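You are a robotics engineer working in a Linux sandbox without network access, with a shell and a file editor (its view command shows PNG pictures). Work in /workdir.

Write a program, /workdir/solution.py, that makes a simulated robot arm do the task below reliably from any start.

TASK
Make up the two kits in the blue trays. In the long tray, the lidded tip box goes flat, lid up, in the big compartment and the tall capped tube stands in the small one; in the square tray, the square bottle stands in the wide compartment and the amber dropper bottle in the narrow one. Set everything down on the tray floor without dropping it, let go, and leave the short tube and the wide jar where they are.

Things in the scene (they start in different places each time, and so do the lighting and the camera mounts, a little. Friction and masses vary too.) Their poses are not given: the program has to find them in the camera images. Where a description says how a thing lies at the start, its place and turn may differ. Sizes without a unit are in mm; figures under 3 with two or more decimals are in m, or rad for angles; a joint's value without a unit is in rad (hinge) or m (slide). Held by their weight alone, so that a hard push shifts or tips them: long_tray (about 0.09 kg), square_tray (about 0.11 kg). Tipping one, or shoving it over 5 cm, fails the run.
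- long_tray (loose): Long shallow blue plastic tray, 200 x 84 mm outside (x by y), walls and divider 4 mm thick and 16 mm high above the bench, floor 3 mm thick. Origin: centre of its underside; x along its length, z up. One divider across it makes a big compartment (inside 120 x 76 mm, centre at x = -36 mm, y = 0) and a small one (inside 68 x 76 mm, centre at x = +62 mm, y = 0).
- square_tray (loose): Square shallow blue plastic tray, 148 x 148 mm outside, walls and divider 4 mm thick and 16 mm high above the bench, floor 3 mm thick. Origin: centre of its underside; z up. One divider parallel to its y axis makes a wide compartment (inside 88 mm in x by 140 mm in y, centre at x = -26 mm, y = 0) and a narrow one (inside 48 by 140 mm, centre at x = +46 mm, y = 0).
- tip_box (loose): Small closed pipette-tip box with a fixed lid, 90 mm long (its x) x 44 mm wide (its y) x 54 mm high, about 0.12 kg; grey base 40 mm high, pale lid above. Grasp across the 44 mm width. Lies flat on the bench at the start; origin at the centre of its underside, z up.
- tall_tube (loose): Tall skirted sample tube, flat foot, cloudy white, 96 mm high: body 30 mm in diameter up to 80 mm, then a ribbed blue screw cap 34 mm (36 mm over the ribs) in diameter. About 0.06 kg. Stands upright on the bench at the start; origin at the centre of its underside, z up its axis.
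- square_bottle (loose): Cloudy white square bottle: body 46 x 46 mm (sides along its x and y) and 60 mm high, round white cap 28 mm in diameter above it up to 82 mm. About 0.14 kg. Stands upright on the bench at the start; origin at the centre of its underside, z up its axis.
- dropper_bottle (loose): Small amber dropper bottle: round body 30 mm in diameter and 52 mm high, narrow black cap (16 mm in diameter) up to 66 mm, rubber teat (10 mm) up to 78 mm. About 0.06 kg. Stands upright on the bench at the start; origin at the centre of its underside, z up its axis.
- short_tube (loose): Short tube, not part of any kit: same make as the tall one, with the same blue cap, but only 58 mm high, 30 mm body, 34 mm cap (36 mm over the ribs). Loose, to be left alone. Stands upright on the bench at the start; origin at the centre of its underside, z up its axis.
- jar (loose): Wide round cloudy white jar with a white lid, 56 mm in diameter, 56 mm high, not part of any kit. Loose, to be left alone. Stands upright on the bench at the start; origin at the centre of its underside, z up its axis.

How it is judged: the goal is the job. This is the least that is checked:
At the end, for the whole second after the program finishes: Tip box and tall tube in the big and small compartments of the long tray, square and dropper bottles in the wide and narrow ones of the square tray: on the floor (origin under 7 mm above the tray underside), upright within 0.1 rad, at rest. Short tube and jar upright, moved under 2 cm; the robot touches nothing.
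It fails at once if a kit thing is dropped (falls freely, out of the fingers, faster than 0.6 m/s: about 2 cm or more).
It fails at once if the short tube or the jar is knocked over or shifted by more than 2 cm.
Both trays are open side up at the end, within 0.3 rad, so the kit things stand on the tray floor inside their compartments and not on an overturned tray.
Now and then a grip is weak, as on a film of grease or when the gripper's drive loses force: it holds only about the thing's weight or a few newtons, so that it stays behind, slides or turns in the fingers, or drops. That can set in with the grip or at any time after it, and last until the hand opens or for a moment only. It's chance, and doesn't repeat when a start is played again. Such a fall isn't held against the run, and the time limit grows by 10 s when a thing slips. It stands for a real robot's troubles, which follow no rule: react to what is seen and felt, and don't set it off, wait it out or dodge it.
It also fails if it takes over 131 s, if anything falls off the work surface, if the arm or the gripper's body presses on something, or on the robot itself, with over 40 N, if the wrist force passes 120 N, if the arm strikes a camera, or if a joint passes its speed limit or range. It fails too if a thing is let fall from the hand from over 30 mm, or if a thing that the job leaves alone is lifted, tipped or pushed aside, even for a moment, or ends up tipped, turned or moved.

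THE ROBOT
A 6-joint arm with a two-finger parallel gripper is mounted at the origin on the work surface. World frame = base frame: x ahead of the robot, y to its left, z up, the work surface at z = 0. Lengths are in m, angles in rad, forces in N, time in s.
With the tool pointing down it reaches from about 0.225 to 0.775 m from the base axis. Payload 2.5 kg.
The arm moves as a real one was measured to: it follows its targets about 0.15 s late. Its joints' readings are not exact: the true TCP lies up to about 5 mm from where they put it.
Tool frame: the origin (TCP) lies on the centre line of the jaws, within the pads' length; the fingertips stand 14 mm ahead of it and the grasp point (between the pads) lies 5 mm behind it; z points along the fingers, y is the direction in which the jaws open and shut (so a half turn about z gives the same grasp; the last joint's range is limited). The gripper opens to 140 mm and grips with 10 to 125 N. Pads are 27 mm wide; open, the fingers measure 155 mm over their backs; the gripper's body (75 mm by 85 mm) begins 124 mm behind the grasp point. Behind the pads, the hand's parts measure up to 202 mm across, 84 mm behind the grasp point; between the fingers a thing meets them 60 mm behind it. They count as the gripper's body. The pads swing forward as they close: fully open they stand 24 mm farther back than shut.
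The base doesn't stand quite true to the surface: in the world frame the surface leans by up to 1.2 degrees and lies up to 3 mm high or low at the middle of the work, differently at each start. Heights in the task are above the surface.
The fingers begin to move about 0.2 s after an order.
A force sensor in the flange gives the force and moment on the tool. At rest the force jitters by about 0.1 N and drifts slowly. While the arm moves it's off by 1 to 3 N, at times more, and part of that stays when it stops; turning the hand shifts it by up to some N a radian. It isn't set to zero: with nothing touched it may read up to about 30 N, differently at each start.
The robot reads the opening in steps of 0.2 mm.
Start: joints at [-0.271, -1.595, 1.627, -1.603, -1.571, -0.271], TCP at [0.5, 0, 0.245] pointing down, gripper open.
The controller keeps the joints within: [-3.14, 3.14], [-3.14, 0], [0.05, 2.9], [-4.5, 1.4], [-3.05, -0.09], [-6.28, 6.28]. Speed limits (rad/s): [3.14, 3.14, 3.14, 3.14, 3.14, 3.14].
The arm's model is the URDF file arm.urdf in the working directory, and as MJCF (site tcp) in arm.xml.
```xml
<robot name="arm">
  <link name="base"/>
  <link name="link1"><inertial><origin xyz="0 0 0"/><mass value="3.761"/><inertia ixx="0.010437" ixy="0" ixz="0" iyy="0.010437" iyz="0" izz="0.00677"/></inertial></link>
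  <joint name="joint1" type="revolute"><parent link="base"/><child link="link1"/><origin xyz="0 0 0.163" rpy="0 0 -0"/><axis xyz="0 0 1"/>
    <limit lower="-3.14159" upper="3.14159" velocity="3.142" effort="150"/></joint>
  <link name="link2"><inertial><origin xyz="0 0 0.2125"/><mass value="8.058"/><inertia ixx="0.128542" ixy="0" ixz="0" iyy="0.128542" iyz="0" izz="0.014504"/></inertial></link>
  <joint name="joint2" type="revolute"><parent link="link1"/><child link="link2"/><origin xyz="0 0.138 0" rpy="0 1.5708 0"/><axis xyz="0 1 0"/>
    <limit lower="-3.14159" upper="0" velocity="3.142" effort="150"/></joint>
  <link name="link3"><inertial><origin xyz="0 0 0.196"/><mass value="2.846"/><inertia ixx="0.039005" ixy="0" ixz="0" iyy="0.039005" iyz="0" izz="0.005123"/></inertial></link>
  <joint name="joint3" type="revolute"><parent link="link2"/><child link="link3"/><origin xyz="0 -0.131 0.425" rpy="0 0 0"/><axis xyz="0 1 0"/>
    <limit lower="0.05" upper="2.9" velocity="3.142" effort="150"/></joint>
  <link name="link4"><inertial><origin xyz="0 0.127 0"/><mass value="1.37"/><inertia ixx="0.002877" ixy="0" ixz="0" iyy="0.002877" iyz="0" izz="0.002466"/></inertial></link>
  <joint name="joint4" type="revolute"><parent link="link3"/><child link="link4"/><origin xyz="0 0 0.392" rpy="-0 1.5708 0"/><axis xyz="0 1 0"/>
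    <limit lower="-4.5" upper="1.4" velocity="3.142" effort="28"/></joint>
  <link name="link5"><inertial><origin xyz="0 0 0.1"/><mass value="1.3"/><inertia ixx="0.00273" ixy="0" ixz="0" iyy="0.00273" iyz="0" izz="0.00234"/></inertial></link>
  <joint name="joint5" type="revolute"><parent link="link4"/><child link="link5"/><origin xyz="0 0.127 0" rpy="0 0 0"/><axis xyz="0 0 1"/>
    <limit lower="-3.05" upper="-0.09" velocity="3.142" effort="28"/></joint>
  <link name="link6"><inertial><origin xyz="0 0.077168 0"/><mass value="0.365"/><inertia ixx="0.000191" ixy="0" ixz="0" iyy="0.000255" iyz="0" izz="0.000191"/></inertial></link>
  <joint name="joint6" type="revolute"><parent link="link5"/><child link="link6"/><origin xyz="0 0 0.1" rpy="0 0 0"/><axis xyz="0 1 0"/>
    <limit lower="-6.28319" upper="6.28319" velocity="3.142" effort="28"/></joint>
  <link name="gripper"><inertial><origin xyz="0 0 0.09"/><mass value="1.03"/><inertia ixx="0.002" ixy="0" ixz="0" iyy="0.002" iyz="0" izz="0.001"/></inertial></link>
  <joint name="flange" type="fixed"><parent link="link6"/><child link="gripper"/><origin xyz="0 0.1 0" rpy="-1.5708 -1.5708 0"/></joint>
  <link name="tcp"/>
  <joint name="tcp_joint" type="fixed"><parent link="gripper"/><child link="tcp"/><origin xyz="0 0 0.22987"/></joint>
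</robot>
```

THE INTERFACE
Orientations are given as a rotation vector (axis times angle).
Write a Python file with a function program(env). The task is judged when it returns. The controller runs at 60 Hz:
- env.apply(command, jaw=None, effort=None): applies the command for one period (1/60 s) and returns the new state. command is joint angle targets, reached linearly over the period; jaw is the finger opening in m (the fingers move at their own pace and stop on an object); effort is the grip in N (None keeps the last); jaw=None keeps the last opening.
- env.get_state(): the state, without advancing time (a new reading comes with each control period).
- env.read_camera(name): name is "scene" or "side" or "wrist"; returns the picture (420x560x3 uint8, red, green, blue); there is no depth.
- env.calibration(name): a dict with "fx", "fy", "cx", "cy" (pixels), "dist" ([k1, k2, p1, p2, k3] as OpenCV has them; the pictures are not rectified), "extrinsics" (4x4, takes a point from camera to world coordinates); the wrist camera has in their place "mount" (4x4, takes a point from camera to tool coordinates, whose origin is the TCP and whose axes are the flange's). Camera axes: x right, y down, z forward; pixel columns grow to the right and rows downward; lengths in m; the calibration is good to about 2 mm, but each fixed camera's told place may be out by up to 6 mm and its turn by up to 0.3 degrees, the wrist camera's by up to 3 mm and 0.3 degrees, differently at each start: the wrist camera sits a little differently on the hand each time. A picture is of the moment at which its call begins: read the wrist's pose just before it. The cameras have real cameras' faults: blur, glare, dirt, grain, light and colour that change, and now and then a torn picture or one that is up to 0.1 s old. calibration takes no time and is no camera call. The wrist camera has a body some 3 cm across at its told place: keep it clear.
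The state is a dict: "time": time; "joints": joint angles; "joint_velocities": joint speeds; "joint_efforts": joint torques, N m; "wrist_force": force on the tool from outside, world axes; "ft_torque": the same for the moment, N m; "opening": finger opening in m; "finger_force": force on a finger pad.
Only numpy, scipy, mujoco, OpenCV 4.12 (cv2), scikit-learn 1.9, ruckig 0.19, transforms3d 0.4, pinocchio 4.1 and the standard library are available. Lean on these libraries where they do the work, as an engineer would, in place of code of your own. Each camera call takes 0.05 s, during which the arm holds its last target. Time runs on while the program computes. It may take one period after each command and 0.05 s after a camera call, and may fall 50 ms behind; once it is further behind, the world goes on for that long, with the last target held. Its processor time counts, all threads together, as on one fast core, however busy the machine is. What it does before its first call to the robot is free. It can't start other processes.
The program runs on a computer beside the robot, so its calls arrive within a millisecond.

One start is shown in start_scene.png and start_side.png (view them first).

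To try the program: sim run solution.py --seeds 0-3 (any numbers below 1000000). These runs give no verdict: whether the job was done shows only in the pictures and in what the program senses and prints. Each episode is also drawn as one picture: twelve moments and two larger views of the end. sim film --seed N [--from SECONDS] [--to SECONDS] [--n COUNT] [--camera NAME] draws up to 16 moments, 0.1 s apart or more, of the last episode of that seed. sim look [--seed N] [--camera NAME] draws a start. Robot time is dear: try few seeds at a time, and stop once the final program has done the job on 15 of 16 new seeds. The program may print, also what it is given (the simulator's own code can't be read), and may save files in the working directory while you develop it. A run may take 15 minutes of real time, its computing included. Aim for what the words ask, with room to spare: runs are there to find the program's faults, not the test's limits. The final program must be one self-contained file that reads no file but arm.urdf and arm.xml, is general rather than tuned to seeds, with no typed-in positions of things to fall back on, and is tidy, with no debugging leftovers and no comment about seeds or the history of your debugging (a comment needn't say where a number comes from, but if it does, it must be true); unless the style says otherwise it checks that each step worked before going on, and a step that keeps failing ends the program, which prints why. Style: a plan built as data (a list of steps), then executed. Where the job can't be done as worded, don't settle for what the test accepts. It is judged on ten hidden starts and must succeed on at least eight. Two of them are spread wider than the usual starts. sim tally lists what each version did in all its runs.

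View /workdir/start_scene.png

View /workdir/start_side.png

```bash
cd /workdir; ls -la; cat arm.xml; sim --help; nproc; python -V
```

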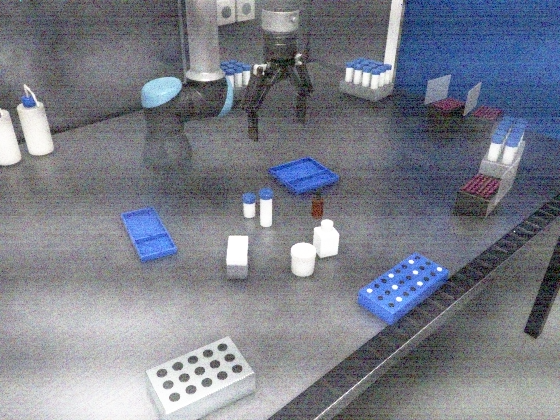

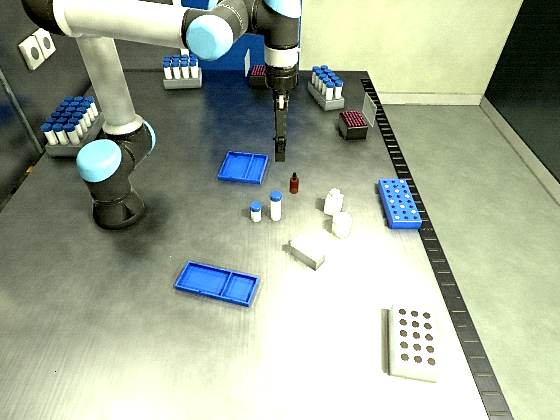

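```text
total 912
drwxr-xr-x  3 agent agent   4096 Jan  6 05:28 .
drwxr-xr-x 23 root  root    4096 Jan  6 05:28 ..
-rw-r--r--  1 agent agent   2854 Jan  1  1970 arm.urdf
-rw-r--r--  1 agent agent   1910 Jan  1  1970 arm.xml
drwxr-xr-x  2 agent agent   4096 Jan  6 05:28 pics
-rw-r--r--  1 agent agent 536228 Jan  1  1970 start_scene.png
-rw-r--r--  1 agent agent 375224 Jan  1  1970 start_side.png
<mujoco model="arm">
  <compiler angle="radian" eulerseq="XYZ"/>
  <worldbody>
    <body name="link1" pos="0 0 0.163" euler="0 0 -0">
      <joint name="joint1" axis="0 0 1" range="-3.14159 3.14159" armature="2.92"/>
      <inertial pos="0 0 0" mass="3.761" fullinertia="0.010437 0.010437 0.00677 0 0 0"/>
      <body name="link2" pos="0 0.138 0" euler="0 1.5708 0">
        <joint name="joint2" axis="0 1 0" range="-3.14159 0" armature="2.93"/>
        <inertial pos="0 0 0.2125" mass="8.058" fullinertia="0.128542 0.128542 0.014504 0 0 0"/>
        <body name="link3" pos="0 -0.131 0.425" euler="0 0 0">
          <joint name="joint3" axis="0 1 0" range="0.05 2.9" armature="2.59"/>
          <inertial pos="0 0 0.196" mass="2.846" fullinertia="0.039005 0.039005 0.005123 0 0 0"/>
          <body name="link4" pos="0 0 0.392" euler="-0 1.5708 0">
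            <joint name="joint4" axis="0 1 0" range="-4.5 1.4" armature="0.304"/>
            <inertial pos="0 0.127 0" mass="1.37" fullinertia="0.002877 0.002877 0.002466 0 0 0"/>
            <body name="link5" pos="0 0.127 0" euler="0 0 0">
              <joint name="joint5" axis="0 0 1" range="-3.05 -0.09" armature="0.299"/>
              <inertial pos="0 0 0.1" mass="1.3" fullinertia="0.00273 0.00273 0.00234 0 0 0"/>
              <body name="link6" pos="0 0 0.1" euler="0 0 0">
                <joint name="joint6" axis="0 1 0" range="-6.28319 6.28319" armature="0.292"/>
                <inertial pos="0 0.077168 0" mass="0.365" fullinertia="0.000191 0.000255 0.000191 0 0 0"/>
                <body name="gripper" pos="0 0.1 0" euler="-1.5708 -1.5708 0">
                  <inertial pos="0 0 0.090" mass="1.03" diaginertia="0.002 0.002 0.001"/>
                  <site name="tcp" pos="0 0 0.22987"/>
                </body>
              </body>
            </body>
          </body>
        </body>
      </body>
    </body>
  </worldbody>
</mujoco>usage: sim [-h] {run,look,film,tally} ...

positional arguments:
  {run,look,film,tally}

options:
  -h, --help            show this help message and exit
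4
Python 3.13.15
```

```bash
cd /workdir; sim run --help; sim look --help; sim film --help; sim tally --help; for s in 1 2 3 4 5 6; do sim look --seed $s; done; ls -la pics
```

```text
usage: sim run [-h] [--seeds SEEDS] [--film] program

positional arguments:
  program

options:
  -h, --help     show this help message and exit
  --seeds SEEDS
  --film
usage: sim look [-h] [--seed SEED] [--camera CAMERA]

options:
  -h, --help       show this help message and exit
  --seed SEED
  --camera CAMERA
usage: sim film [-h] [--seed SEED] [--from START] [--to STOP] [--n N]
                [--camera CAMERA]

options:
  -h, --help       show this help message and exit
  --seed SEED
  --from START
  --to STOP
  --n N
  --camera CAMERA
usage: sim tally [-h] [program]

positional arguments:
  program

options:
  -h, --help  show this help message and exit
picture: /workdir/pics/look_1.png
picture: /workdir/pics/look_2.png
picture: /workdir/pics/look_3.png
picture: /workdir/pics/look_4.png
picture: /workdir/pics/look_5.png
picture: /workdir/pics/look_6.png
total 1796
drwxr-xr-x 2 agent agent   4096 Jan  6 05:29 .
drwxr-xr-x 3 agent agent   4096 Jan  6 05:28 ..
-rw-r--r-- 1 agent agent 263452 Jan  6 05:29 look_1.png
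-rw-r--r-- 1 agent agent 279461 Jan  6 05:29 look_2.png
-rw-r--r-- 1 agent agent 283581 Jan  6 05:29 look_3.png
-rw-r--r-- 1 agent agent 239725 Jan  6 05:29 look_4.png
-rw-r--r-- 1 agent agent 406887 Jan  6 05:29 look_5.png
-rw-r--r-- 1 agent agent 343183 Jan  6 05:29 look_6.png
```

```bash
cd /workdir; for s in 7 8 9 10 11 12; do sim look --seed $s; done; python -c "
import cv2,numpy as np
im=[cv2.imread(f'pics/look_{i}.png') for i in range(1,13)]
print(im[0].shape)
cv2.imwrite('m.png',np.vstack([np.hstack(im[i:i+3]) for i in (0,3,6,9)]))"
```

View /workdir/m.png

```text
picture: /workdir/pics/look_7.png
picture: /workdir/pics/look_8.png
picture: /workdir/pics/look_9.png
picture: /workdir/pics/look_10.png
picture: /workdir/pics/look_11.png
picture: /workdir/pics/look_12.png
(420, 560, 3)
```

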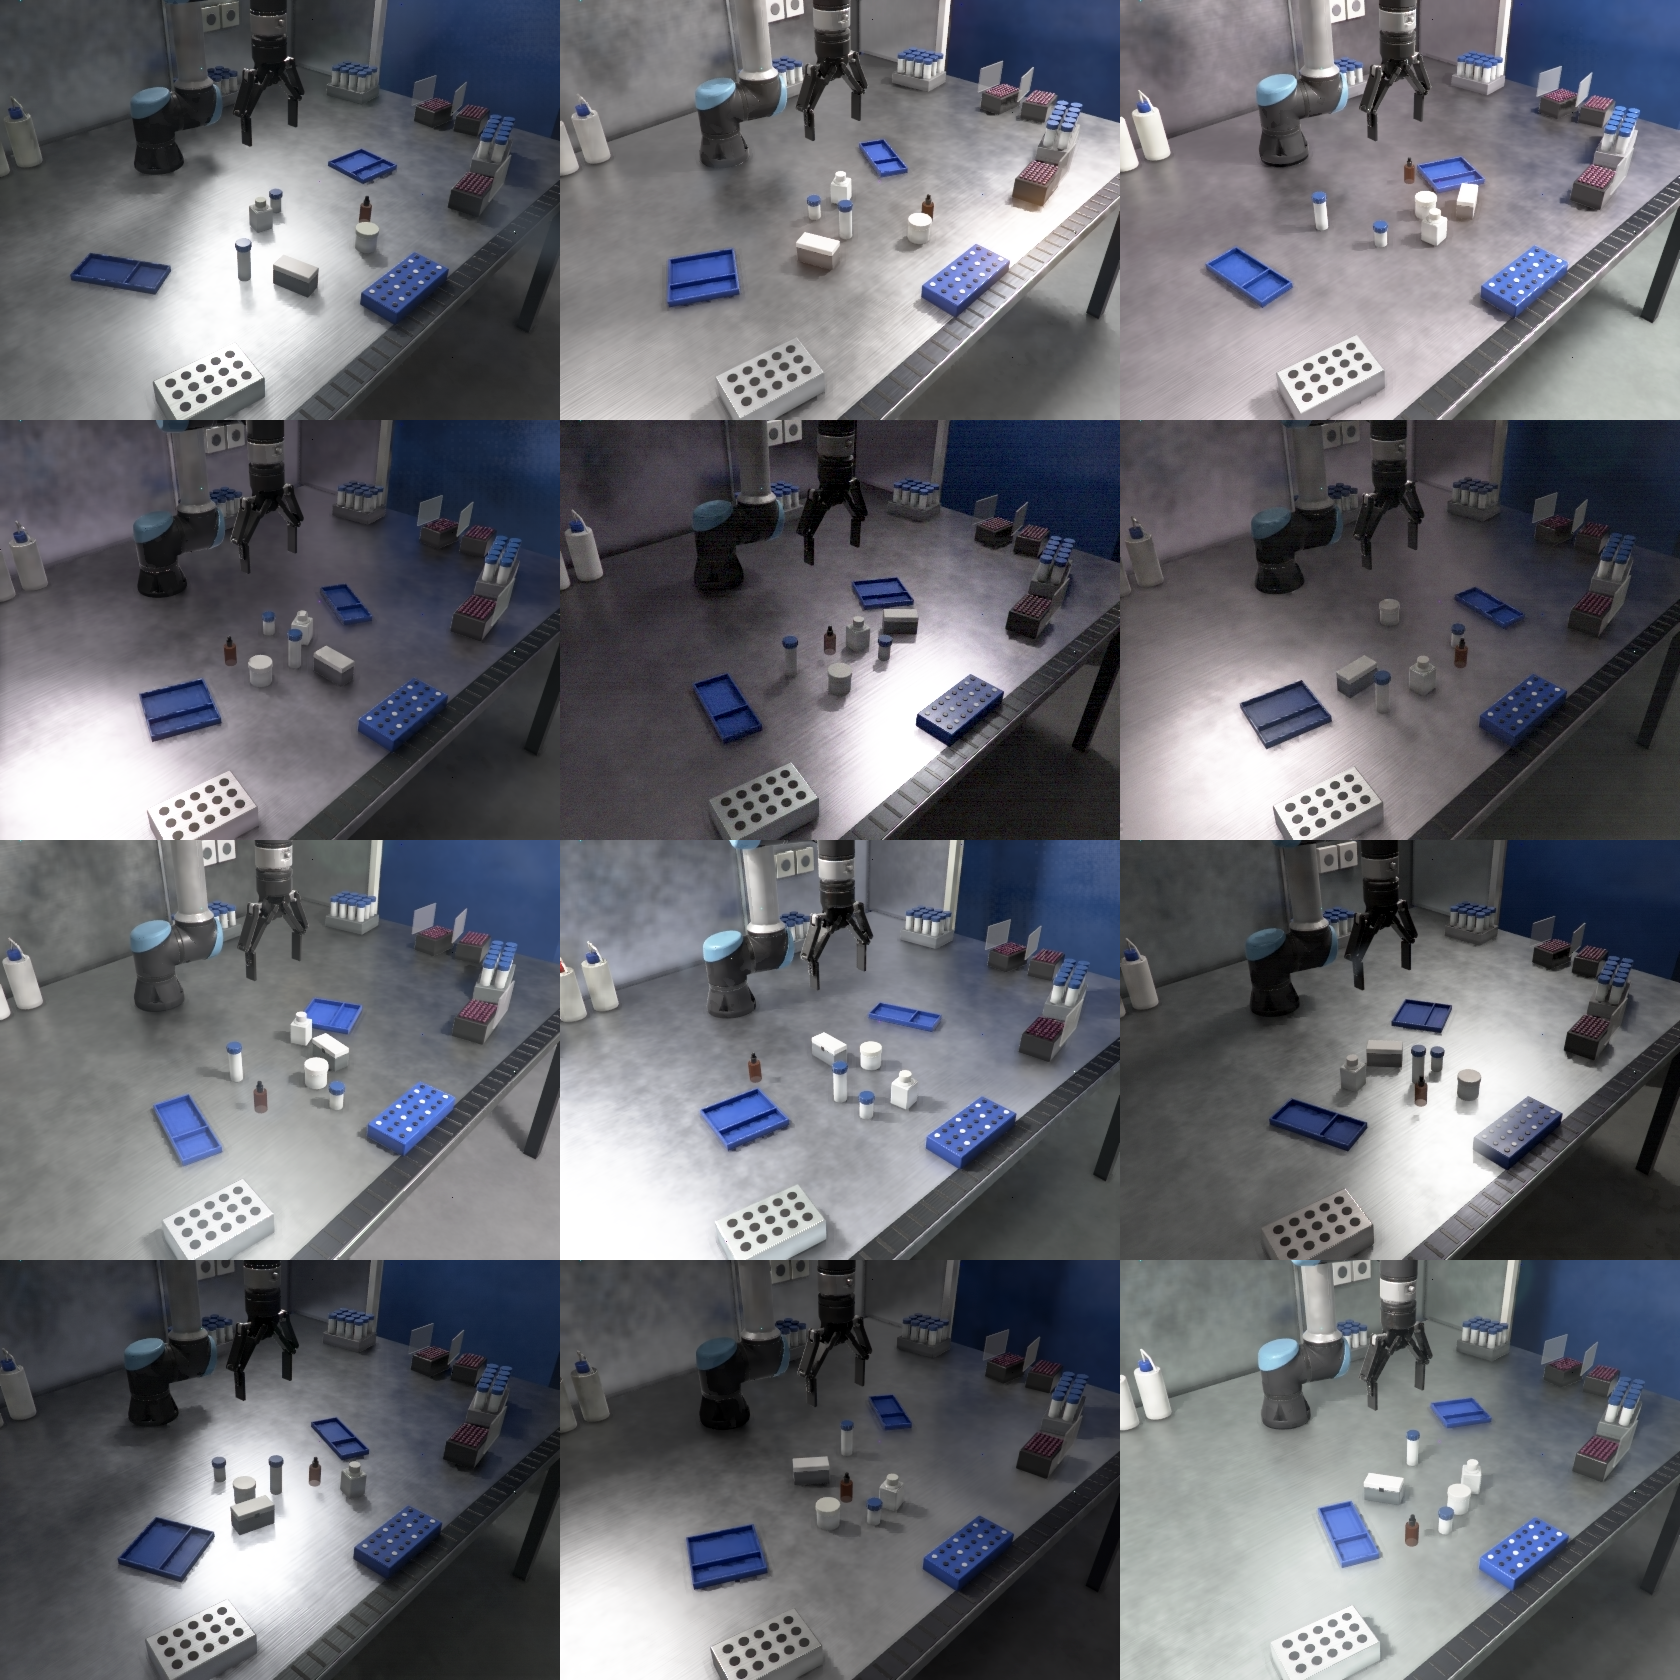

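```bash
cd /workdir; mkdir -p dev; cat > dev/probe.py <<'E'
import numpy as np, cv2, pickle,time
def program(env):
    np.set_printoptions(precision=4,suppress=True)
    for n in ("scene","side","wrist"):
        print(n,env.calibration(n))
    print(env.get_state())
    ims=[env.read_camera(n) for n in ("wrist","wrist","side","scene")]
    cv2.imwrite("/workdir/m.png",np.vstack([np.hstack(ims[:2]),np.hstack(ims[2:])])[...,::-1])
    q=env.get_state()["joints"]
    for j in (0.07,0.0,0.14):
      for i in range(100):
        s=env.apply(q,jaw=j,effort=30)
        if i%8==0: print(round(s["time"],2),s["opening"],s["finger_force"],s["wrist_force"])
E
time sim run dev/probe.py --seeds 1
```

View /workdir/m.png

```text
seed 1: ran (6.5 s)
  peaks (forces smoothed over 0.04 s; joint_speed as a share of its limit): {'wrist_N': 0.35, 'joint_speed': 0.0}
  printed:
    scene {'fx': 533.75, 'fy': 533.75, 'cx': 279.58750000000003, 'cy': 219.65, 'dist': array([0.0198, 0.    , 0.    , 0.    , 0.    ]), 'extrinsics': array([[ 0.7127,  0.3726, -0.5944,  1.3162],
           [ 0.7014, -0.3861,  0.5991, -0.8007],
           [-0.0063, -0.8439, -0.5365,  0.7442],
           [ 0.    ,  0.    ,  0.    ,  1.    ]])}
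    side {'fx': 378.0991666666667, 'fy': 377.6208333333334, 'cx': 283.57166666666666, 'cy': 209.75083333333333, 'dist': array([-0.0562,  0.0644,  0.0006,  0.0008, -0.0208]), 'extrinsics': array([[ 0.9964, -0.0791,  0.0294,  0.4986],
           [-0.0756, -0.6826,  0.7269, -0.8388],
           [-0.0374, -0.7265, -0.6862,  0.8201],
           [ 0.    ,  0.    ,  0.    ,  1.    ]])}
    wrist {'fx': 378.34999999999997, 'fy': 378.175, 'cx': 280.375, 'cy': 209.85, 'dist': array([-0.028 ,  0.0185,  0.    ,  0.    ,  0.    ]), 'mount': array([[-0.0004, -0.9716, -0.2367,  0.0797],
           [ 1.    , -0.0003, -0.0004,  0.0155],
           [ 0.0003, -0.2367,  0.9716, -0.21  ],
           [ 0.    ,  0.    ,  0.    ,  1.    ]])}
    {'time': 0.0, 'joints': array([-0.2713, -1.5945,  1.6272, -1.6035, -1.5708, -0.2713]), 'joint_velocities': array([-0.0001,  0.0002, -0.0006,  0.0002,  0.0005,  0.0006]), 'joint_efforts': array([ -0.1296, -21.9413, -23.7359,  -2.662 ,   0.0135,   0.0035]), 'wrist_force': array([  2.4743, -16.0927,  -7.2584]), 'ft_torque': array([-0.0419,  0.1081, -0.2423]), 'finger_force': 0.0, 'opening': 0.14007}
    0.22 0.14007 0.0 [  2.5021 -16.0231  -7.0415]
    0.35 0.14007 0.0 [  2.4099 -15.9143  -7.0124]
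    0.48 0.1218 0.0 [  2.557  -16.1393  -7.5982]
    0.62 0.088566 0.0 [  2.4741 -16.1186  -7.2921]
    0.75 0.069948 0.0 [  2.3799 -15.7176  -7.4165]
    0.88 0.069948 0.0 [  2.3581 -15.9266  -7.41  ]
    1.02 0.069948 0.0 [  2.4616 -15.9477  -7.1311]
    1.15 0.069948 0.0 [  2.3967 -15.94    -7.2221]
    1.28 0.069948 0.0 [  2.3198 -15.9866  -7.2513]
    1.42 0.069948 0.0 [  2.4187 -15.9598  -7.3551]
    1.55 0.069948 0.0 [  2.587  -16.1766  -7.136 ]
    1.68 0.069948 0.0 [  2.3198 -16.1672  -7.2161]
    1.82 0.069948 0.0 [  2.3486 -16.1188  -7.3933]
    1.88 0.069948 0.0 [  2.1817 -16.017   -7.1609]
    2.02 0.069948 0.0 [  2.3933 -15.9051  -7.0548]
    2.15 0.051852 0.0 [  2.2871 -16.0148  -7.336 ]
    2.28 0.018444 0.0 [  2.5539 -15.9863  -7.256 ]
    2.42 0.0 0.0 [  2.3881 -16.0298  -7.2162]
    2.55 0.0 0.0 [  2.3072 -16.0451  -7.2116]
    2.68 0.0 0.0 [  2.59   -16.0375  -7.1635]
    2.82 0.0 0.0 [  2.153  -16.1507  -7.1207]
    2.95 0.0 0.0 [  2.4578 -15.9568  -7.398 ]
    3.08 0.0 0.0 [  2.5641 -16.1965  -7.2264]
    3.22 0.0 0.0 [  2.4008 -15.9257  -7.091 ]
    3.35 0.0 0.0 [  2.2953 -16.3731  -7.0193]
    3.48 0.0 0.0 [  2.408  -15.853   -7.1932]
    3.55 0.0 0.0 [  2.5247 -15.8204  -7.1291]
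    3.68 0.0 0.0 [  2.4981 -16.0048  -7.1412]
    3.82 0.01827 0.0 [  2.7128 -16.1152  -7.4108]
    3.95 0.051504 0.0 [  2.4021 -16.0697  -7.1609]
    4.08 0.084912 0.0 [  2.2388 -16.0509  -6.9008]
    4.22 0.118146 0.0 [  2.1003 -16.1147  -6.8762]
    4.35 0.139896 0.0 [  2.0189 -15.7404  -7.052 ]
    4.48 0.14007 0.0 [  2.1984 -15.9257  -7.27  ]
    4.62 0.14007 0.0 [  2.2866 -16.0155  -7.4136]
    4.75 0.14007 0.0 [  2.3297 -15.6925  -7.3105]
    4.88 0.14007 0.0 [  2.1579 -15.9627  -7.6483]
    5.02 0.14007 0.0 [  2.1811 -15.8828  -7.4056]
    5.15 0.14007 0.0 [  2.2076 -15.9456  -7.1399]
seed 1 drawn, picture: /workdir/pics/film_1_1.png
1 run

real	0m5.341s
user	0m0.020s
sys	0m0.004s
```

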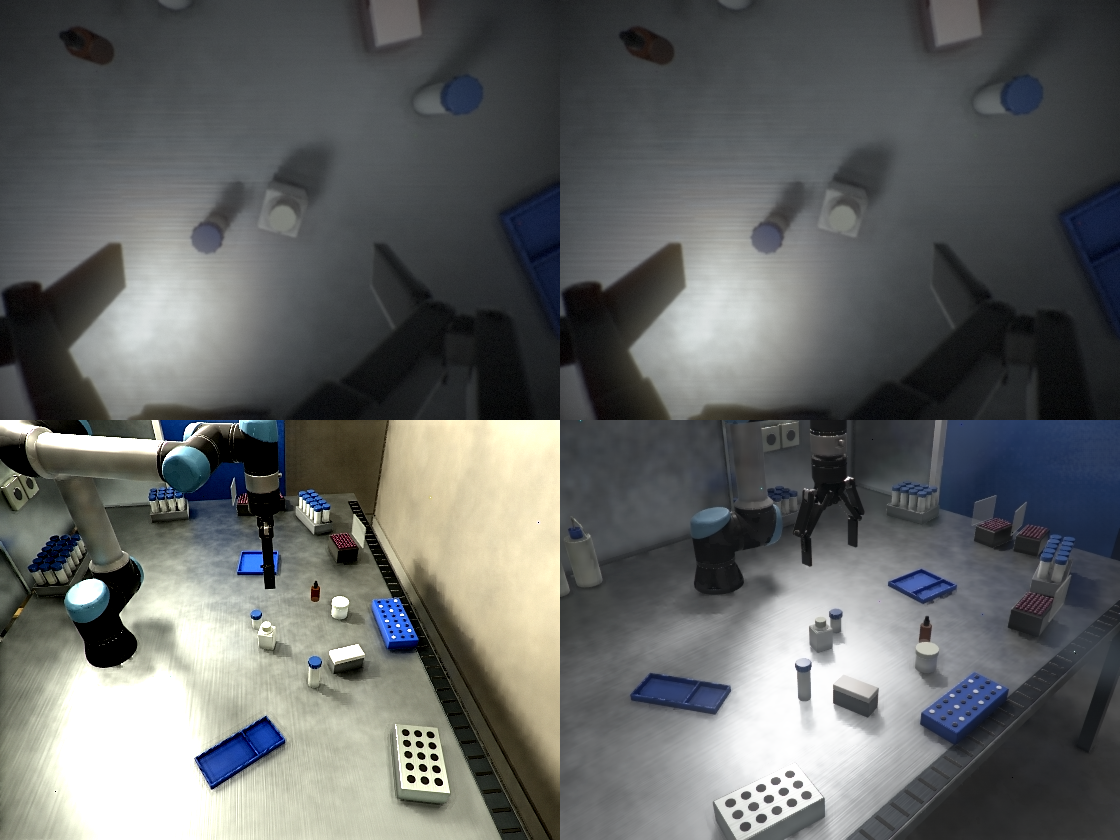

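```bash
cd /workdir; cat > dev/collect.py <<'E'
import numpy as np, cv2, pickle,time,mujoco,os,glob
from scipy.spatial.transform import Rotation as Ro
m=mujoco.MjModel.from_xml_path("arm.xml"); d=mujoco.MjData(m)
def fk(q):
    d.qpos[:]=q; mujoco.mj_kinematics(m,d); mujoco.mj_comPos(m,d)
    T=np.eye(4);T[:3,:3]=d.site_xmat[0].reshape(3,3);T[:3,3]=d.site_xpos[0];return T
def ik(T,q):
    q=np.array(q);J=np.zeros((6,6))
    for i in range(50):
        C=fk(q);e=np.r_[T[:3,3]-C[:3,3],Ro.from_matrix(T[:3,:3]@C[:3,:3].T).as_rotvec()]
        if np.abs(e).max()<1e-6:break
        mujoco.mj_jacSite(m,d,J[:3],J[3:],0);dq=np.linalg.solve(J,e);q+=dq*min(1,.3/np.abs(dq).max())
    return q
def down(x,y,z,yaw):
    T=np.eye(4);T[:3,:3]=Ro.from_euler('xz',[np.pi,yaw]).as_matrix();T[:3,3]=x,y,z;return T
def program(env):
    out={'cal':{n:env.calibration(n) for n in("scene","side","wrist")},'views':[],'log':[]}
    q=np.array(env.get_state()['joints'])
    def snap(n,k):
        s=env.get_state();out['views'].append((n,fk(s['joints']),[env.read_camera(n) for _ in range(k)]))
    snap('scene',3);snap('side',3);snap('wrist',3)
    for p in [(.50,-.24,.30,-.6),(.56,0,.33,0),(.50,.24,.30,.6),(.52,.06,.22,1.57),(.52,-.06,.22,-1.57)]:
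        q1=ik(down(*p),q);n=int(60*max(1.0,np.abs(q1-q).max()/1.5))
        for i in range(1,n+25):
            u=min(1,i/n);c=q+(q1-q)*(10*u**3-15*u**4+6*u**5);s=env.apply(c);out['log'].append((c,s))
        q=q1;snap('wrist',3)
        if p[1]==.24:snap('scene',3);snap('side',3)
    k=len(glob.glob('/workdir/dev/d_*.pkl'))
    pickle.dump(out,open(f'/workdir/dev/d_{int(abs(out["cal"]["scene"]["extrinsics"][:3,3].sum())*1e6)}.pkl','wb'))
    print(os.getcwd(),__file__,int(abs(out["cal"]["scene"]["extrinsics"][:3,3].sum())*1e6))
E
time sim run dev/collect.py --seeds 0-9; ls dev
```

```text
seed 0: ran (10.73 s)
  peaks (forces smoothed over 0.04 s; joint_speed as a share of its limit): {'wrist_N': 1.8, 'joint_speed': 0.88}
  printed:
    /workdir /workdir/dev/collect.py 1301322
seed 1: ran (10.73 s)
  peaks (forces smoothed over 0.04 s; joint_speed as a share of its limit): {'wrist_N': 1.79, 'joint_speed': 0.88}
  printed:
    /workdir /workdir/dev/collect.py 1259766
seed 2: ran (10.73 s)
  peaks (forces smoothed over 0.04 s; joint_speed as a share of its limit): {'wrist_N': 1.79, 'joint_speed': 0.88}
  printed:
    /workdir /workdir/dev/collect.py 1305230
seed 3: ran (10.73 s)
  peaks (forces smoothed over 0.04 s; joint_speed as a share of its limit): {'wrist_N': 1.79, 'joint_speed': 0.88}
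  printed:
    /workdir /workdir/dev/collect.py 1301027
seed 4: ran (10.73 s)
  peaks (forces smoothed over 0.04 s; joint_speed as a share of its limit): {'wrist_N': 1.8, 'joint_speed': 0.88}
  printed:
    /workdir /workdir/dev/collect.py 1342311
seed 5: ran (10.73 s)
  peaks (forces smoothed over 0.04 s; joint_speed as a share of its limit): {'wrist_N': 1.8, 'joint_speed': 0.88}
  printed:
    /workdir /workdir/dev/collect.py 1269223
seed 6: ran (10.73 s)
  peaks (forces smoothed over 0.04 s; joint_speed as a share of its limit): {'wrist_N': 1.79, 'joint_speed': 0.88}
  printed:
    /workdir /workdir/dev/collect.py 1300465
seed 7: ran (10.73 s)
  peaks (forces smoothed over 0.04 s; joint_speed as a share of its limit): {'wrist_N': 1.8, 'joint_speed': 0.88}
  printed:
    /workdir /workdir/dev/collect.py 1231461
seed 8: ran (10.73 s)
  peaks (forces smoothed over 0.04 s; joint_speed as a share of its limit): {'wrist_N': 1.8, 'joint_speed': 0.88}
  printed:
    /workdir /workdir/dev/collect.py 1309690
seed 9: ran (10.73 s)
  peaks (forces smoothed over 0.04 s; joint_speed as a share of its limit): {'wrist_N': 1.79, 'joint_speed': 0.88}
  printed:
    /workdir /workdir/dev/collect.py 1313144
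seed 0 drawn, picture: /workdir/pics/film_11_0.png
seed 1 drawn, picture: /workdir/pics/film_11_1.png
seed 2 drawn, picture: /workdir/pics/film_11_2.png
seed 3 drawn, picture: /workdir/pics/film_11_3.png
seed 4 drawn, picture: /workdir/pics/film_11_4.png
seed 5 drawn, picture: /workdir/pics/film_11_5.png
seed 6 drawn, picture: /workdir/pics/film_11_6.png
seed 7 drawn, picture: /workdir/pics/film_11_7.png
seed 8 drawn, picture: /workdir/pics/film_11_8.png
seed 9 drawn, picture: /workdir/pics/film_11_9.png
10 run
collect.py
d_1231461.pkl
d_1259766.pkl
d_1269223.pkl
d_1300465.pkl
d_1301027.pkl
d_1301322.pkl
d_1305230.pkl
d_1309690.pkl
d_1313144.pkl
d_1342311.pkl
probe.py

real	0m40.792s
user	0m0.016s
sys	0m0.011s
```

```bash
cd /workdir/dev; i=0; for k in 1301322 1259766 1305230 1301027 1342311 1269223 1300465 1231461 1309690 1313144; do mv d_$k.pkl s$i.pkl; i=$((i+1)); done
python -c "
import pickle,cv2,numpy as np
rows=[]
for s in (0,2,5,7,9):
    D=pickle.load(open(f's{s}.pkl','rb'));V=D['views']
    rows.append(np.hstack([np.median(V[i][2],0).astype(np.uint8) for i in (3,4,8,1)]))
cv2.imwrite('../m.png',np.vstack(rows)[...,::-1])
for s in range(10):
    D=pickle.load(open(f's{s}.pkl','rb'));print(D['cal']['wrist']['mount'][:3,3],D['cal']['wrist']['mount'][:3,2])
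L=D['log']
for i in range(40,90,4):print(i,np.round((L[i][1]['joints']-L[i][0])*1e3,2),L[i][1]['wrist_force'].round(2))
"
```

View /workdir/m.png

```text
[ 0.07973559  0.01551605 -0.21003013] [-2.36673126e-01 -3.97356200e-04  9.71589251e-01]
[ 0.0797355   0.01551653 -0.21003377] [-2.36673126e-01 -3.97356200e-04  9.71589251e-01]
[ 0.07973149  0.01551497 -0.21003688] [-2.36673126e-01 -3.97356200e-04  9.71589251e-01]
[ 0.07973401  0.01551559 -0.21003248] [-2.36673126e-01 -3.97356200e-04  9.71589251e-01]
[ 0.07973699  0.01551734 -0.2100341 ] [-2.36673126e-01 -3.97356200e-04  9.71589251e-01]
[ 0.07973134  0.01551456 -0.2100346 ] [-2.36673126e-01 -3.97356200e-04  9.71589251e-01]
[ 0.07973525  0.01551635 -0.21003341] [-2.36673126e-01 -3.97356200e-04  9.71589251e-01]
[ 0.07973696  0.0155178  -0.21003732] [-2.36673126e-01 -3.97356200e-04  9.71589251e-01]
[ 0.07973099  0.01551485 -0.21003774] [-2.36673126e-01 -3.97356200e-04  9.71589251e-01]
[ 0.0797347   0.0155161  -0.21003357] [-2.36673126e-01 -3.97356200e-04  9.71589251e-01]
40 [ 97.11 -31.92  65.82 -33.94  -0.   -41.43] [ -7.04  -6.69 -13.13]
44 [ 8.433e+01 -2.768e+01  5.726e+01 -2.962e+01 -4.000e-02 -3.612e+01] [-10.18  -6.74 -10.71]
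48 [ 66.75 -21.89  45.43 -23.65  -0.11 -28.74] [ -9.27  -8.65 -14.12]
52 [ 46.73 -15.29  31.96 -16.75  -0.16 -20.31] [ -7.87  -6.98 -12.69]
56 [ 27.47  -8.96  18.95 -10.09  -0.19 -12.15] [ -9.27  -8.15 -13.17]
60 [12.94 -4.27  9.13 -5.   -0.16 -5.95] [ -8.85  -6.82 -13.31]
64 [ 5.4  -1.74  3.98 -2.26 -0.12 -2.66] [ -9.18  -7.72 -13.3 ]
68 [ 2.14 -0.68  1.69 -0.98 -0.06 -1.15] [ -9.05  -7.73 -13.35]
72 [ 0.84 -0.26  0.69 -0.45 -0.02 -0.49] [ -9.38  -6.99 -13.17]
76 [ 0.33 -0.11  0.29 -0.2   0.   -0.21] [ -9.36  -6.91 -13.2 ]
80 [ 0.13 -0.03  0.12 -0.08 -0.01 -0.09] [ -9.38  -6.8  -13.23]
84 [-0.01 -0.01  0.02 -0.01  0.   -0.  ] [ -9.57  -6.72 -13.4 ]
88 [-2.21 -0.12  0.54 -0.41  0.    0.73] [ -9.78  -6.65 -13.38]
```

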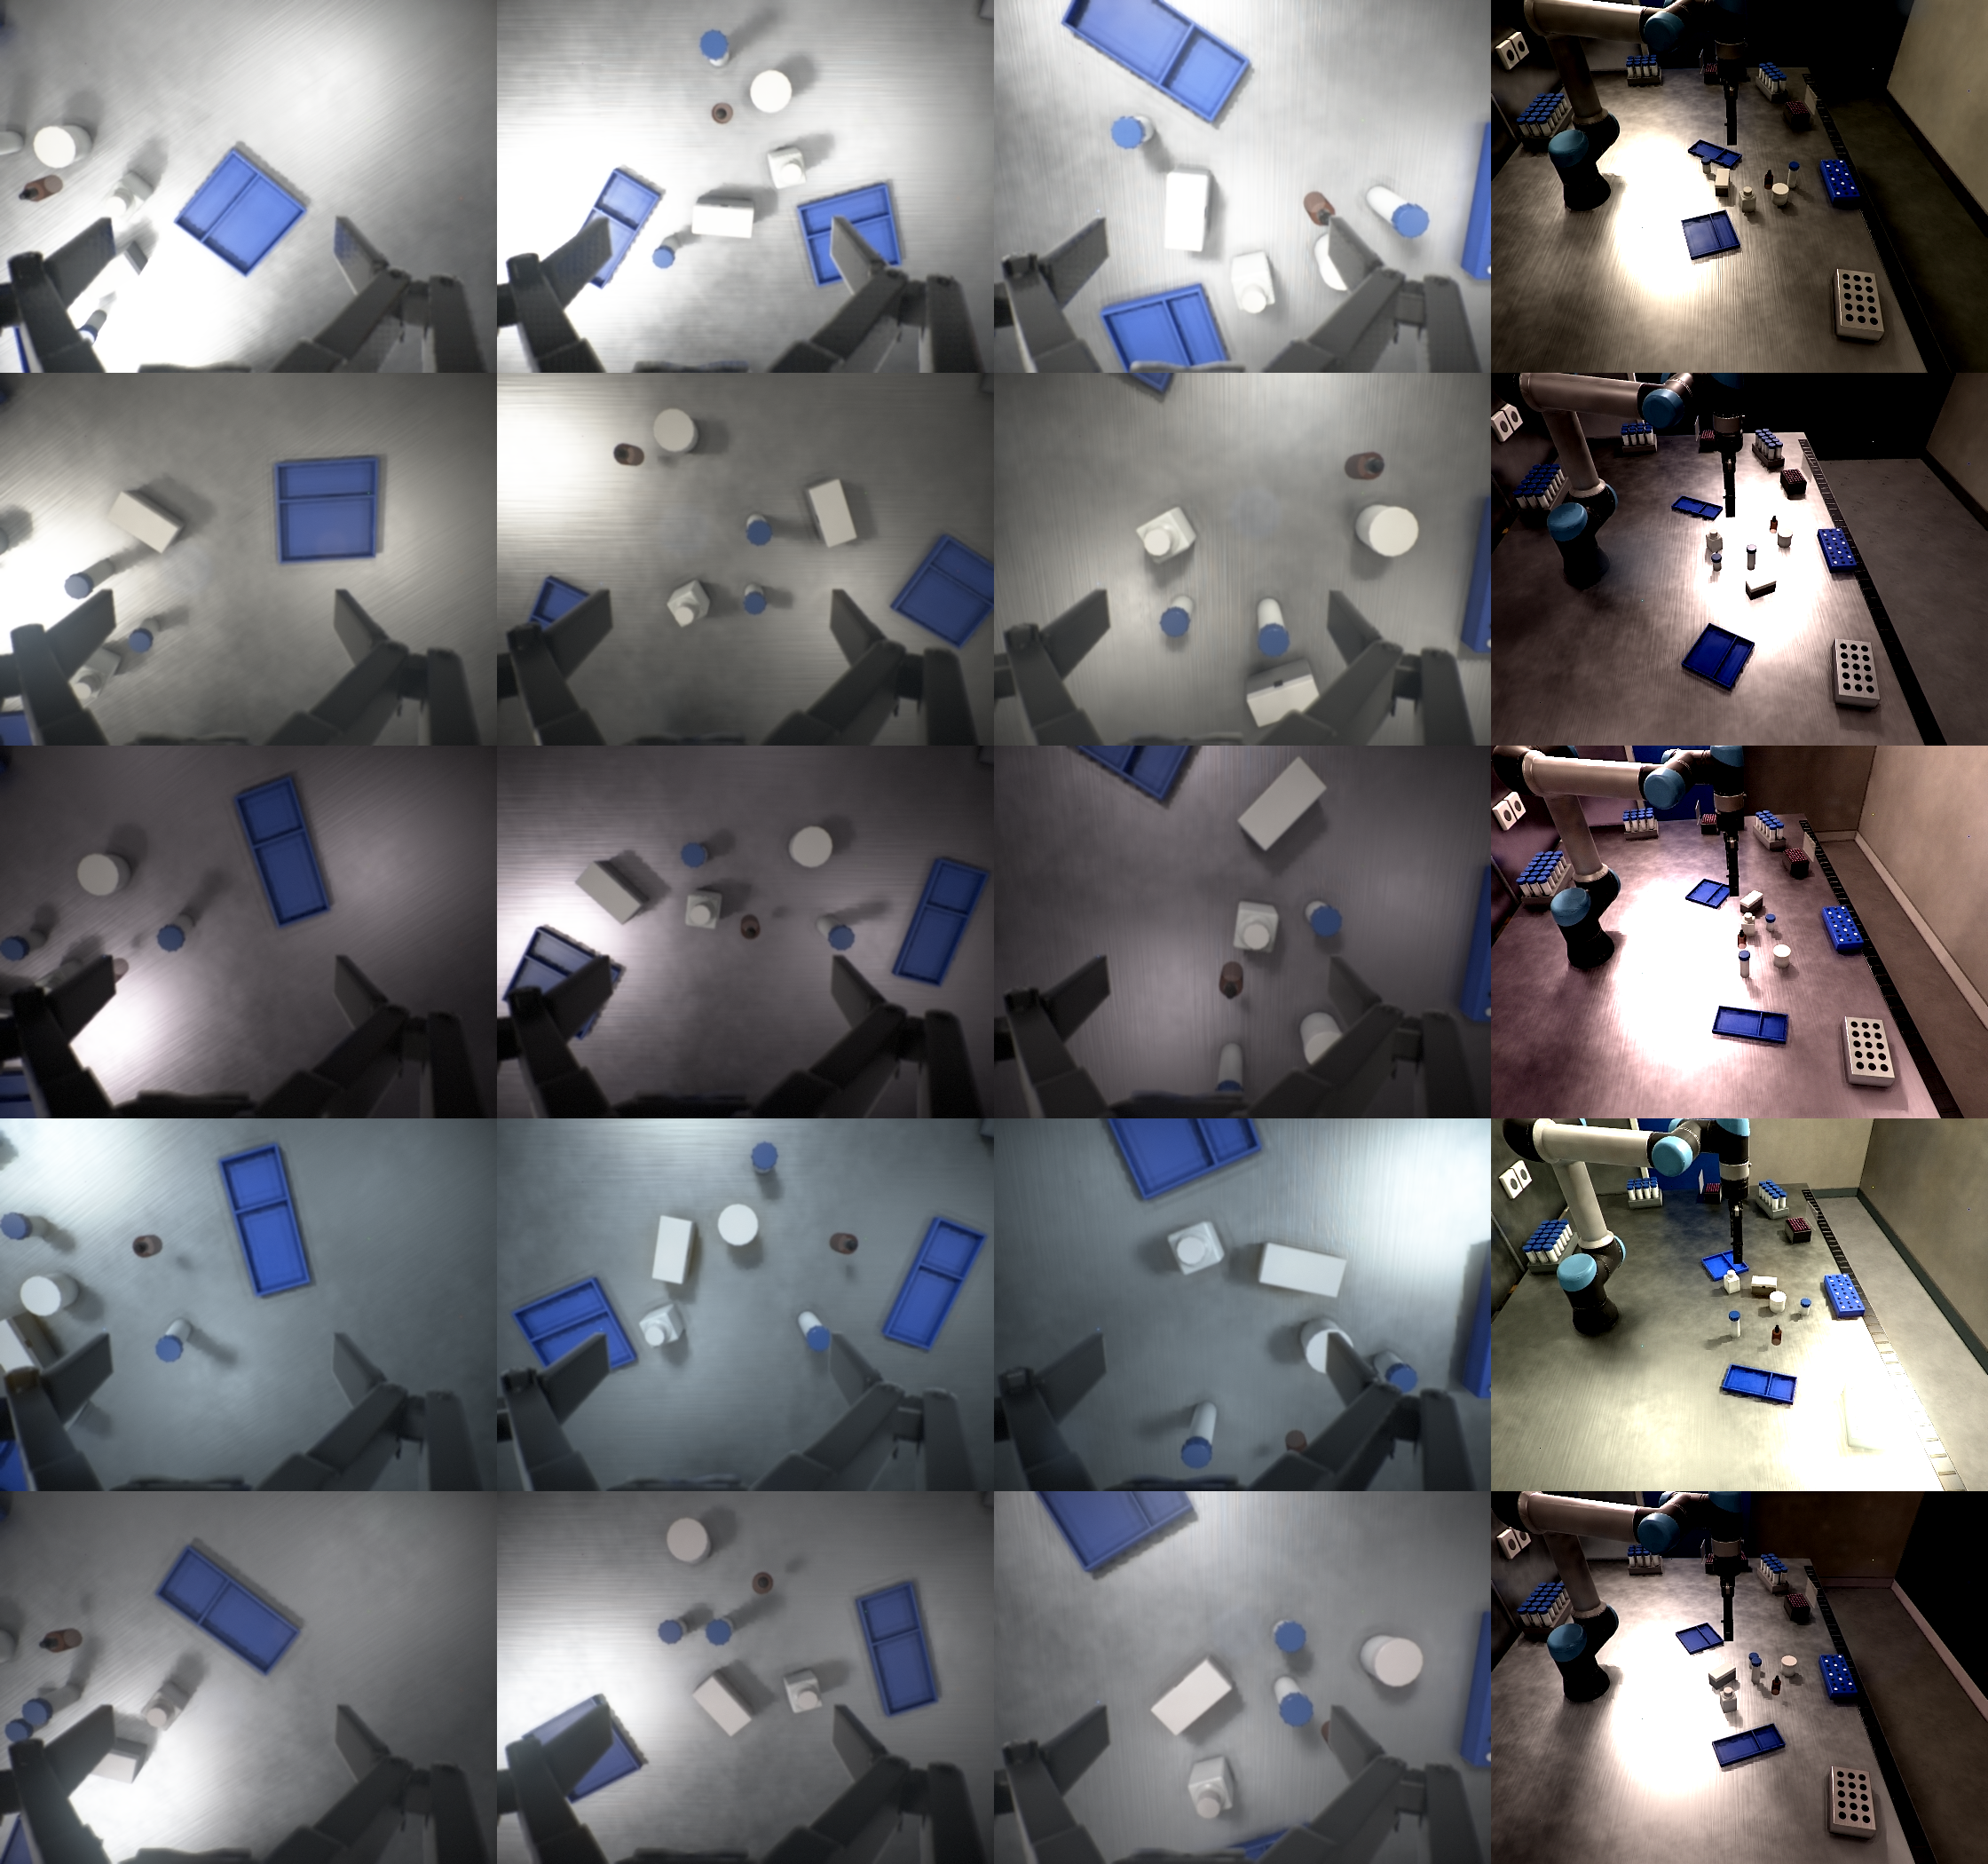

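```bash
cd /workdir/dev; python -c "
import pickle,cv2,numpy as np
def g(s,i): return np.median(pickle.load(open(f's{s}.pkl','rb'))['views'][i][2],0).astype(np.uint8)
a=cv2.resize(g(2,8),None,fx=2,fy=2,interpolation=cv2.INTER_CUBIC)
b=cv2.resize(g(7,0)[150:300,190:390],(1120,840),interpolation=cv2.INTER_CUBIC)
c=cv2.resize(g(0,8),None,fx=2,fy=2,interpolation=cv2.INTER_CUBIC)
d=cv2.resize(g(2,0)[150:300,190:390],(1120,840),interpolation=cv2.INTER_CUBIC)
cv2.imwrite('../m.png',np.vstack([np.hstack([a,b]),np.hstack([c,d])])[...,::-1])
"
```

View /workdir/m.png

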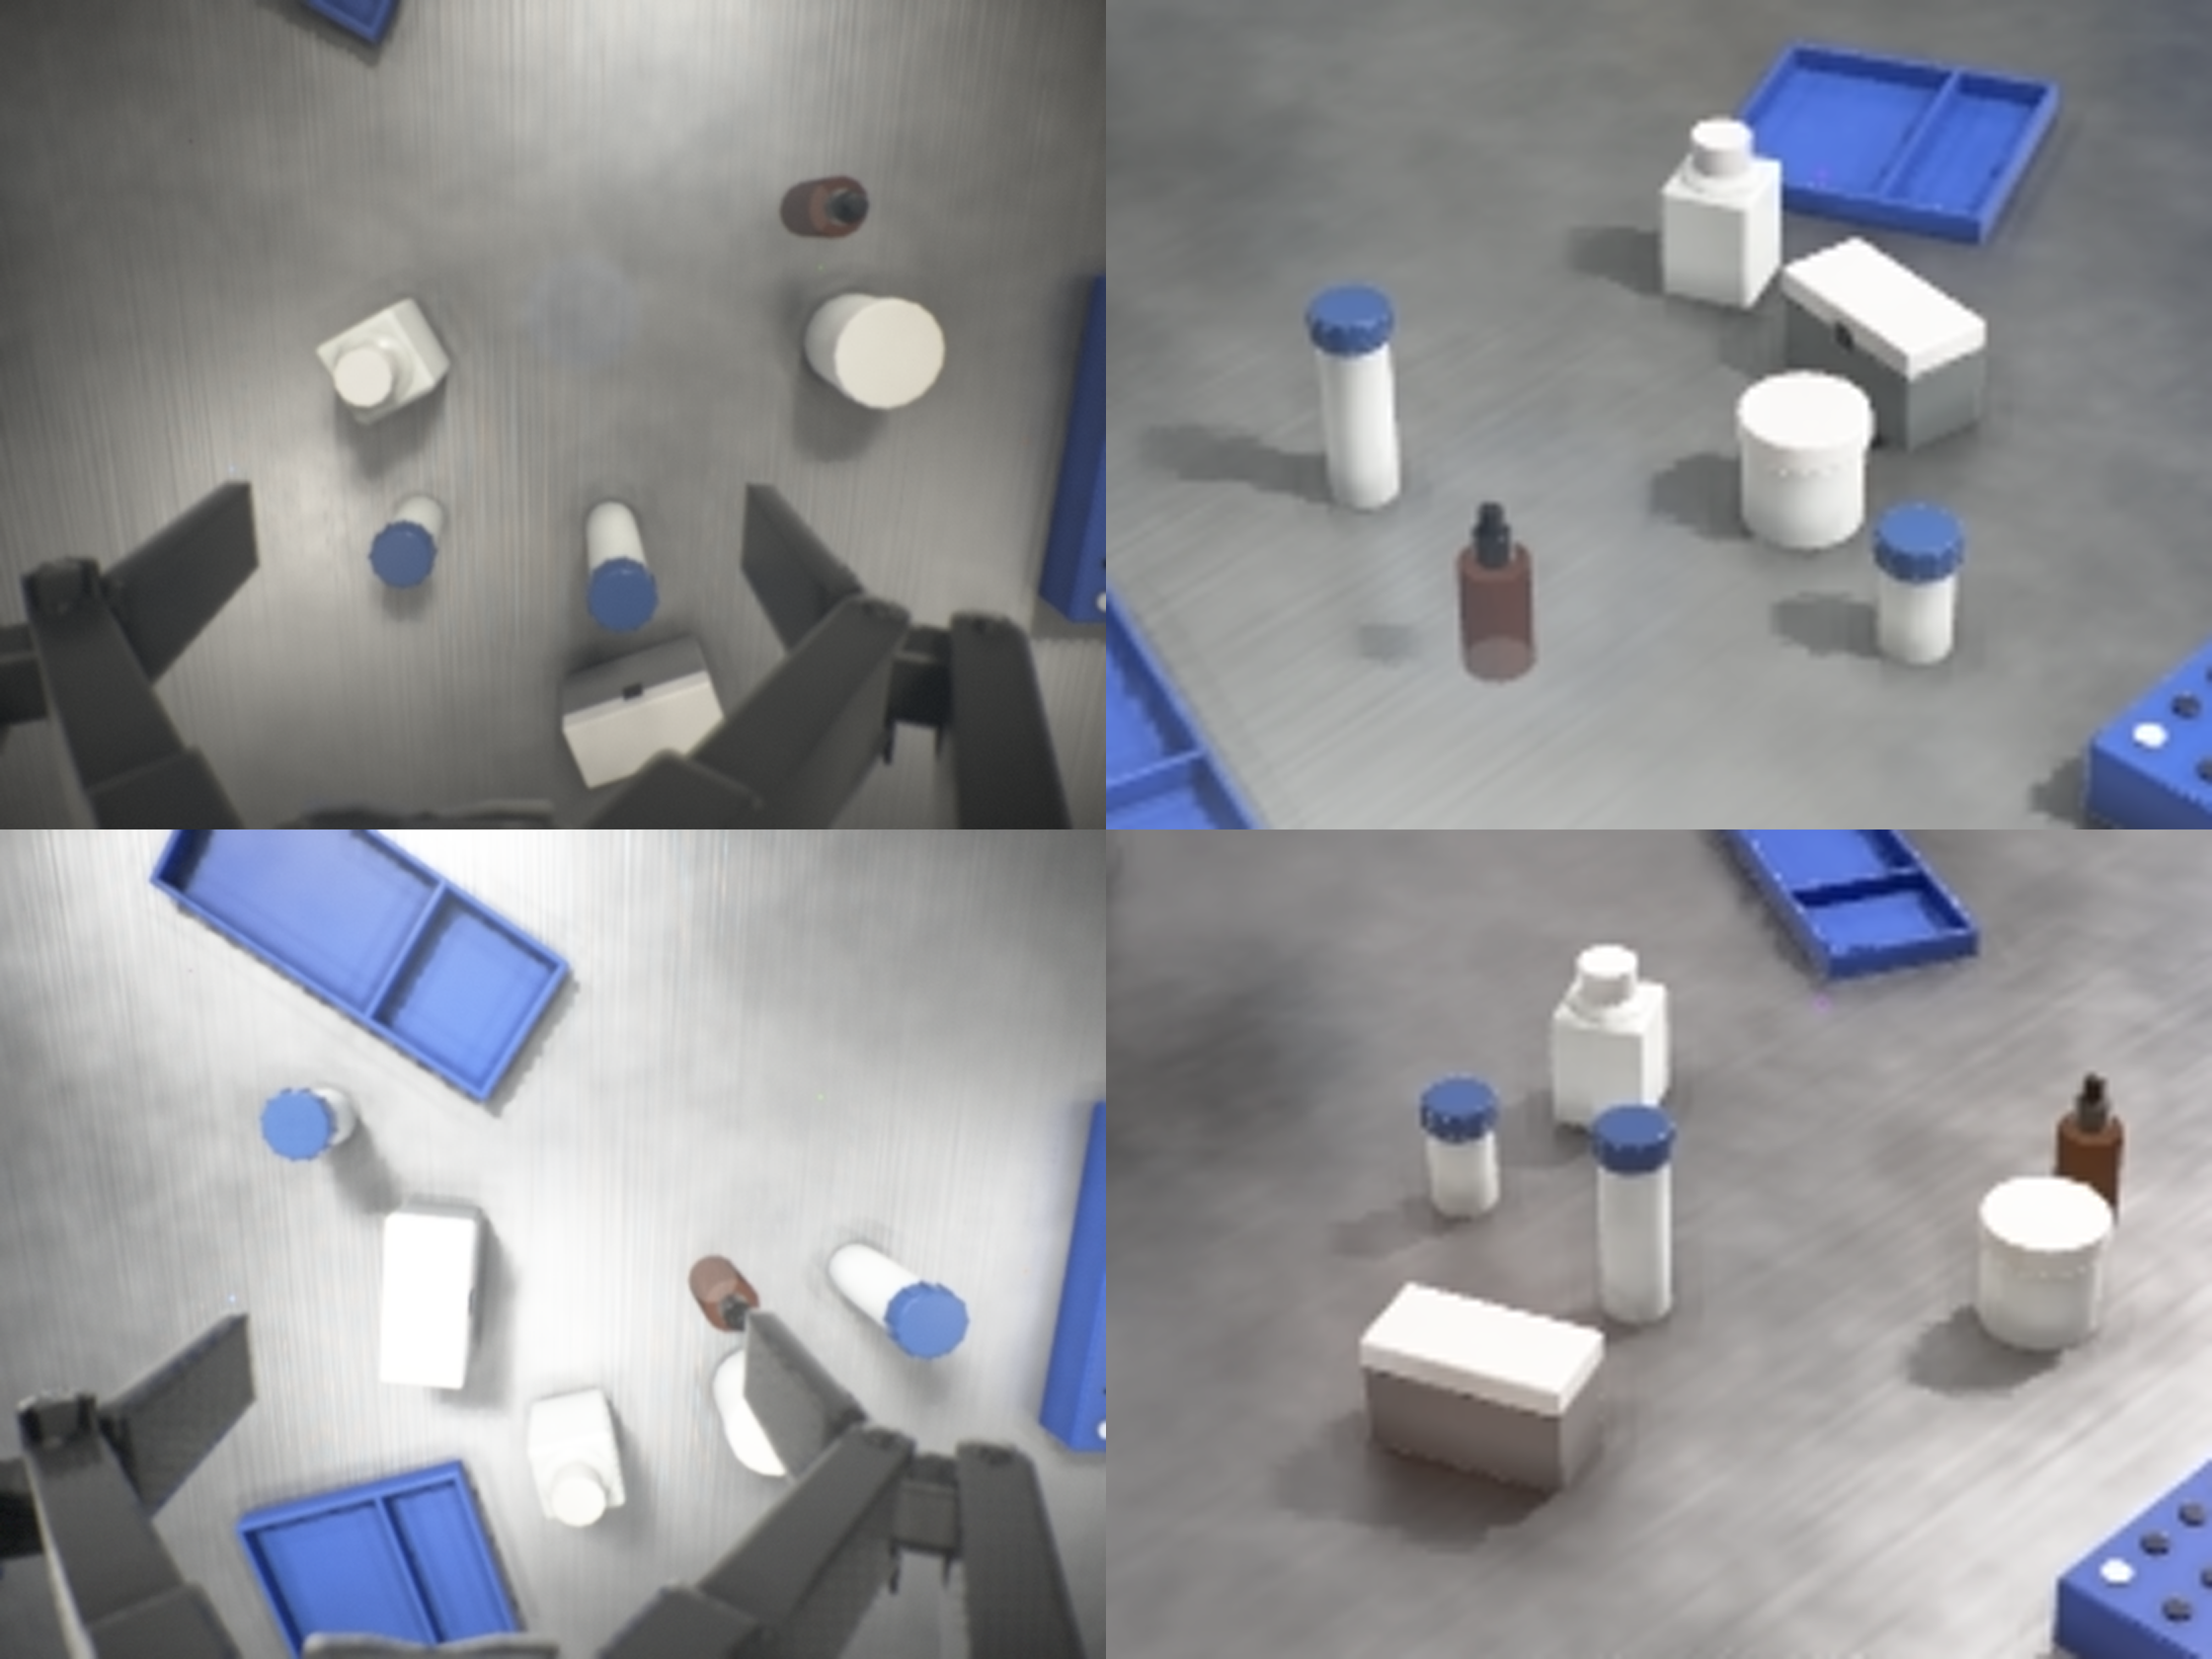

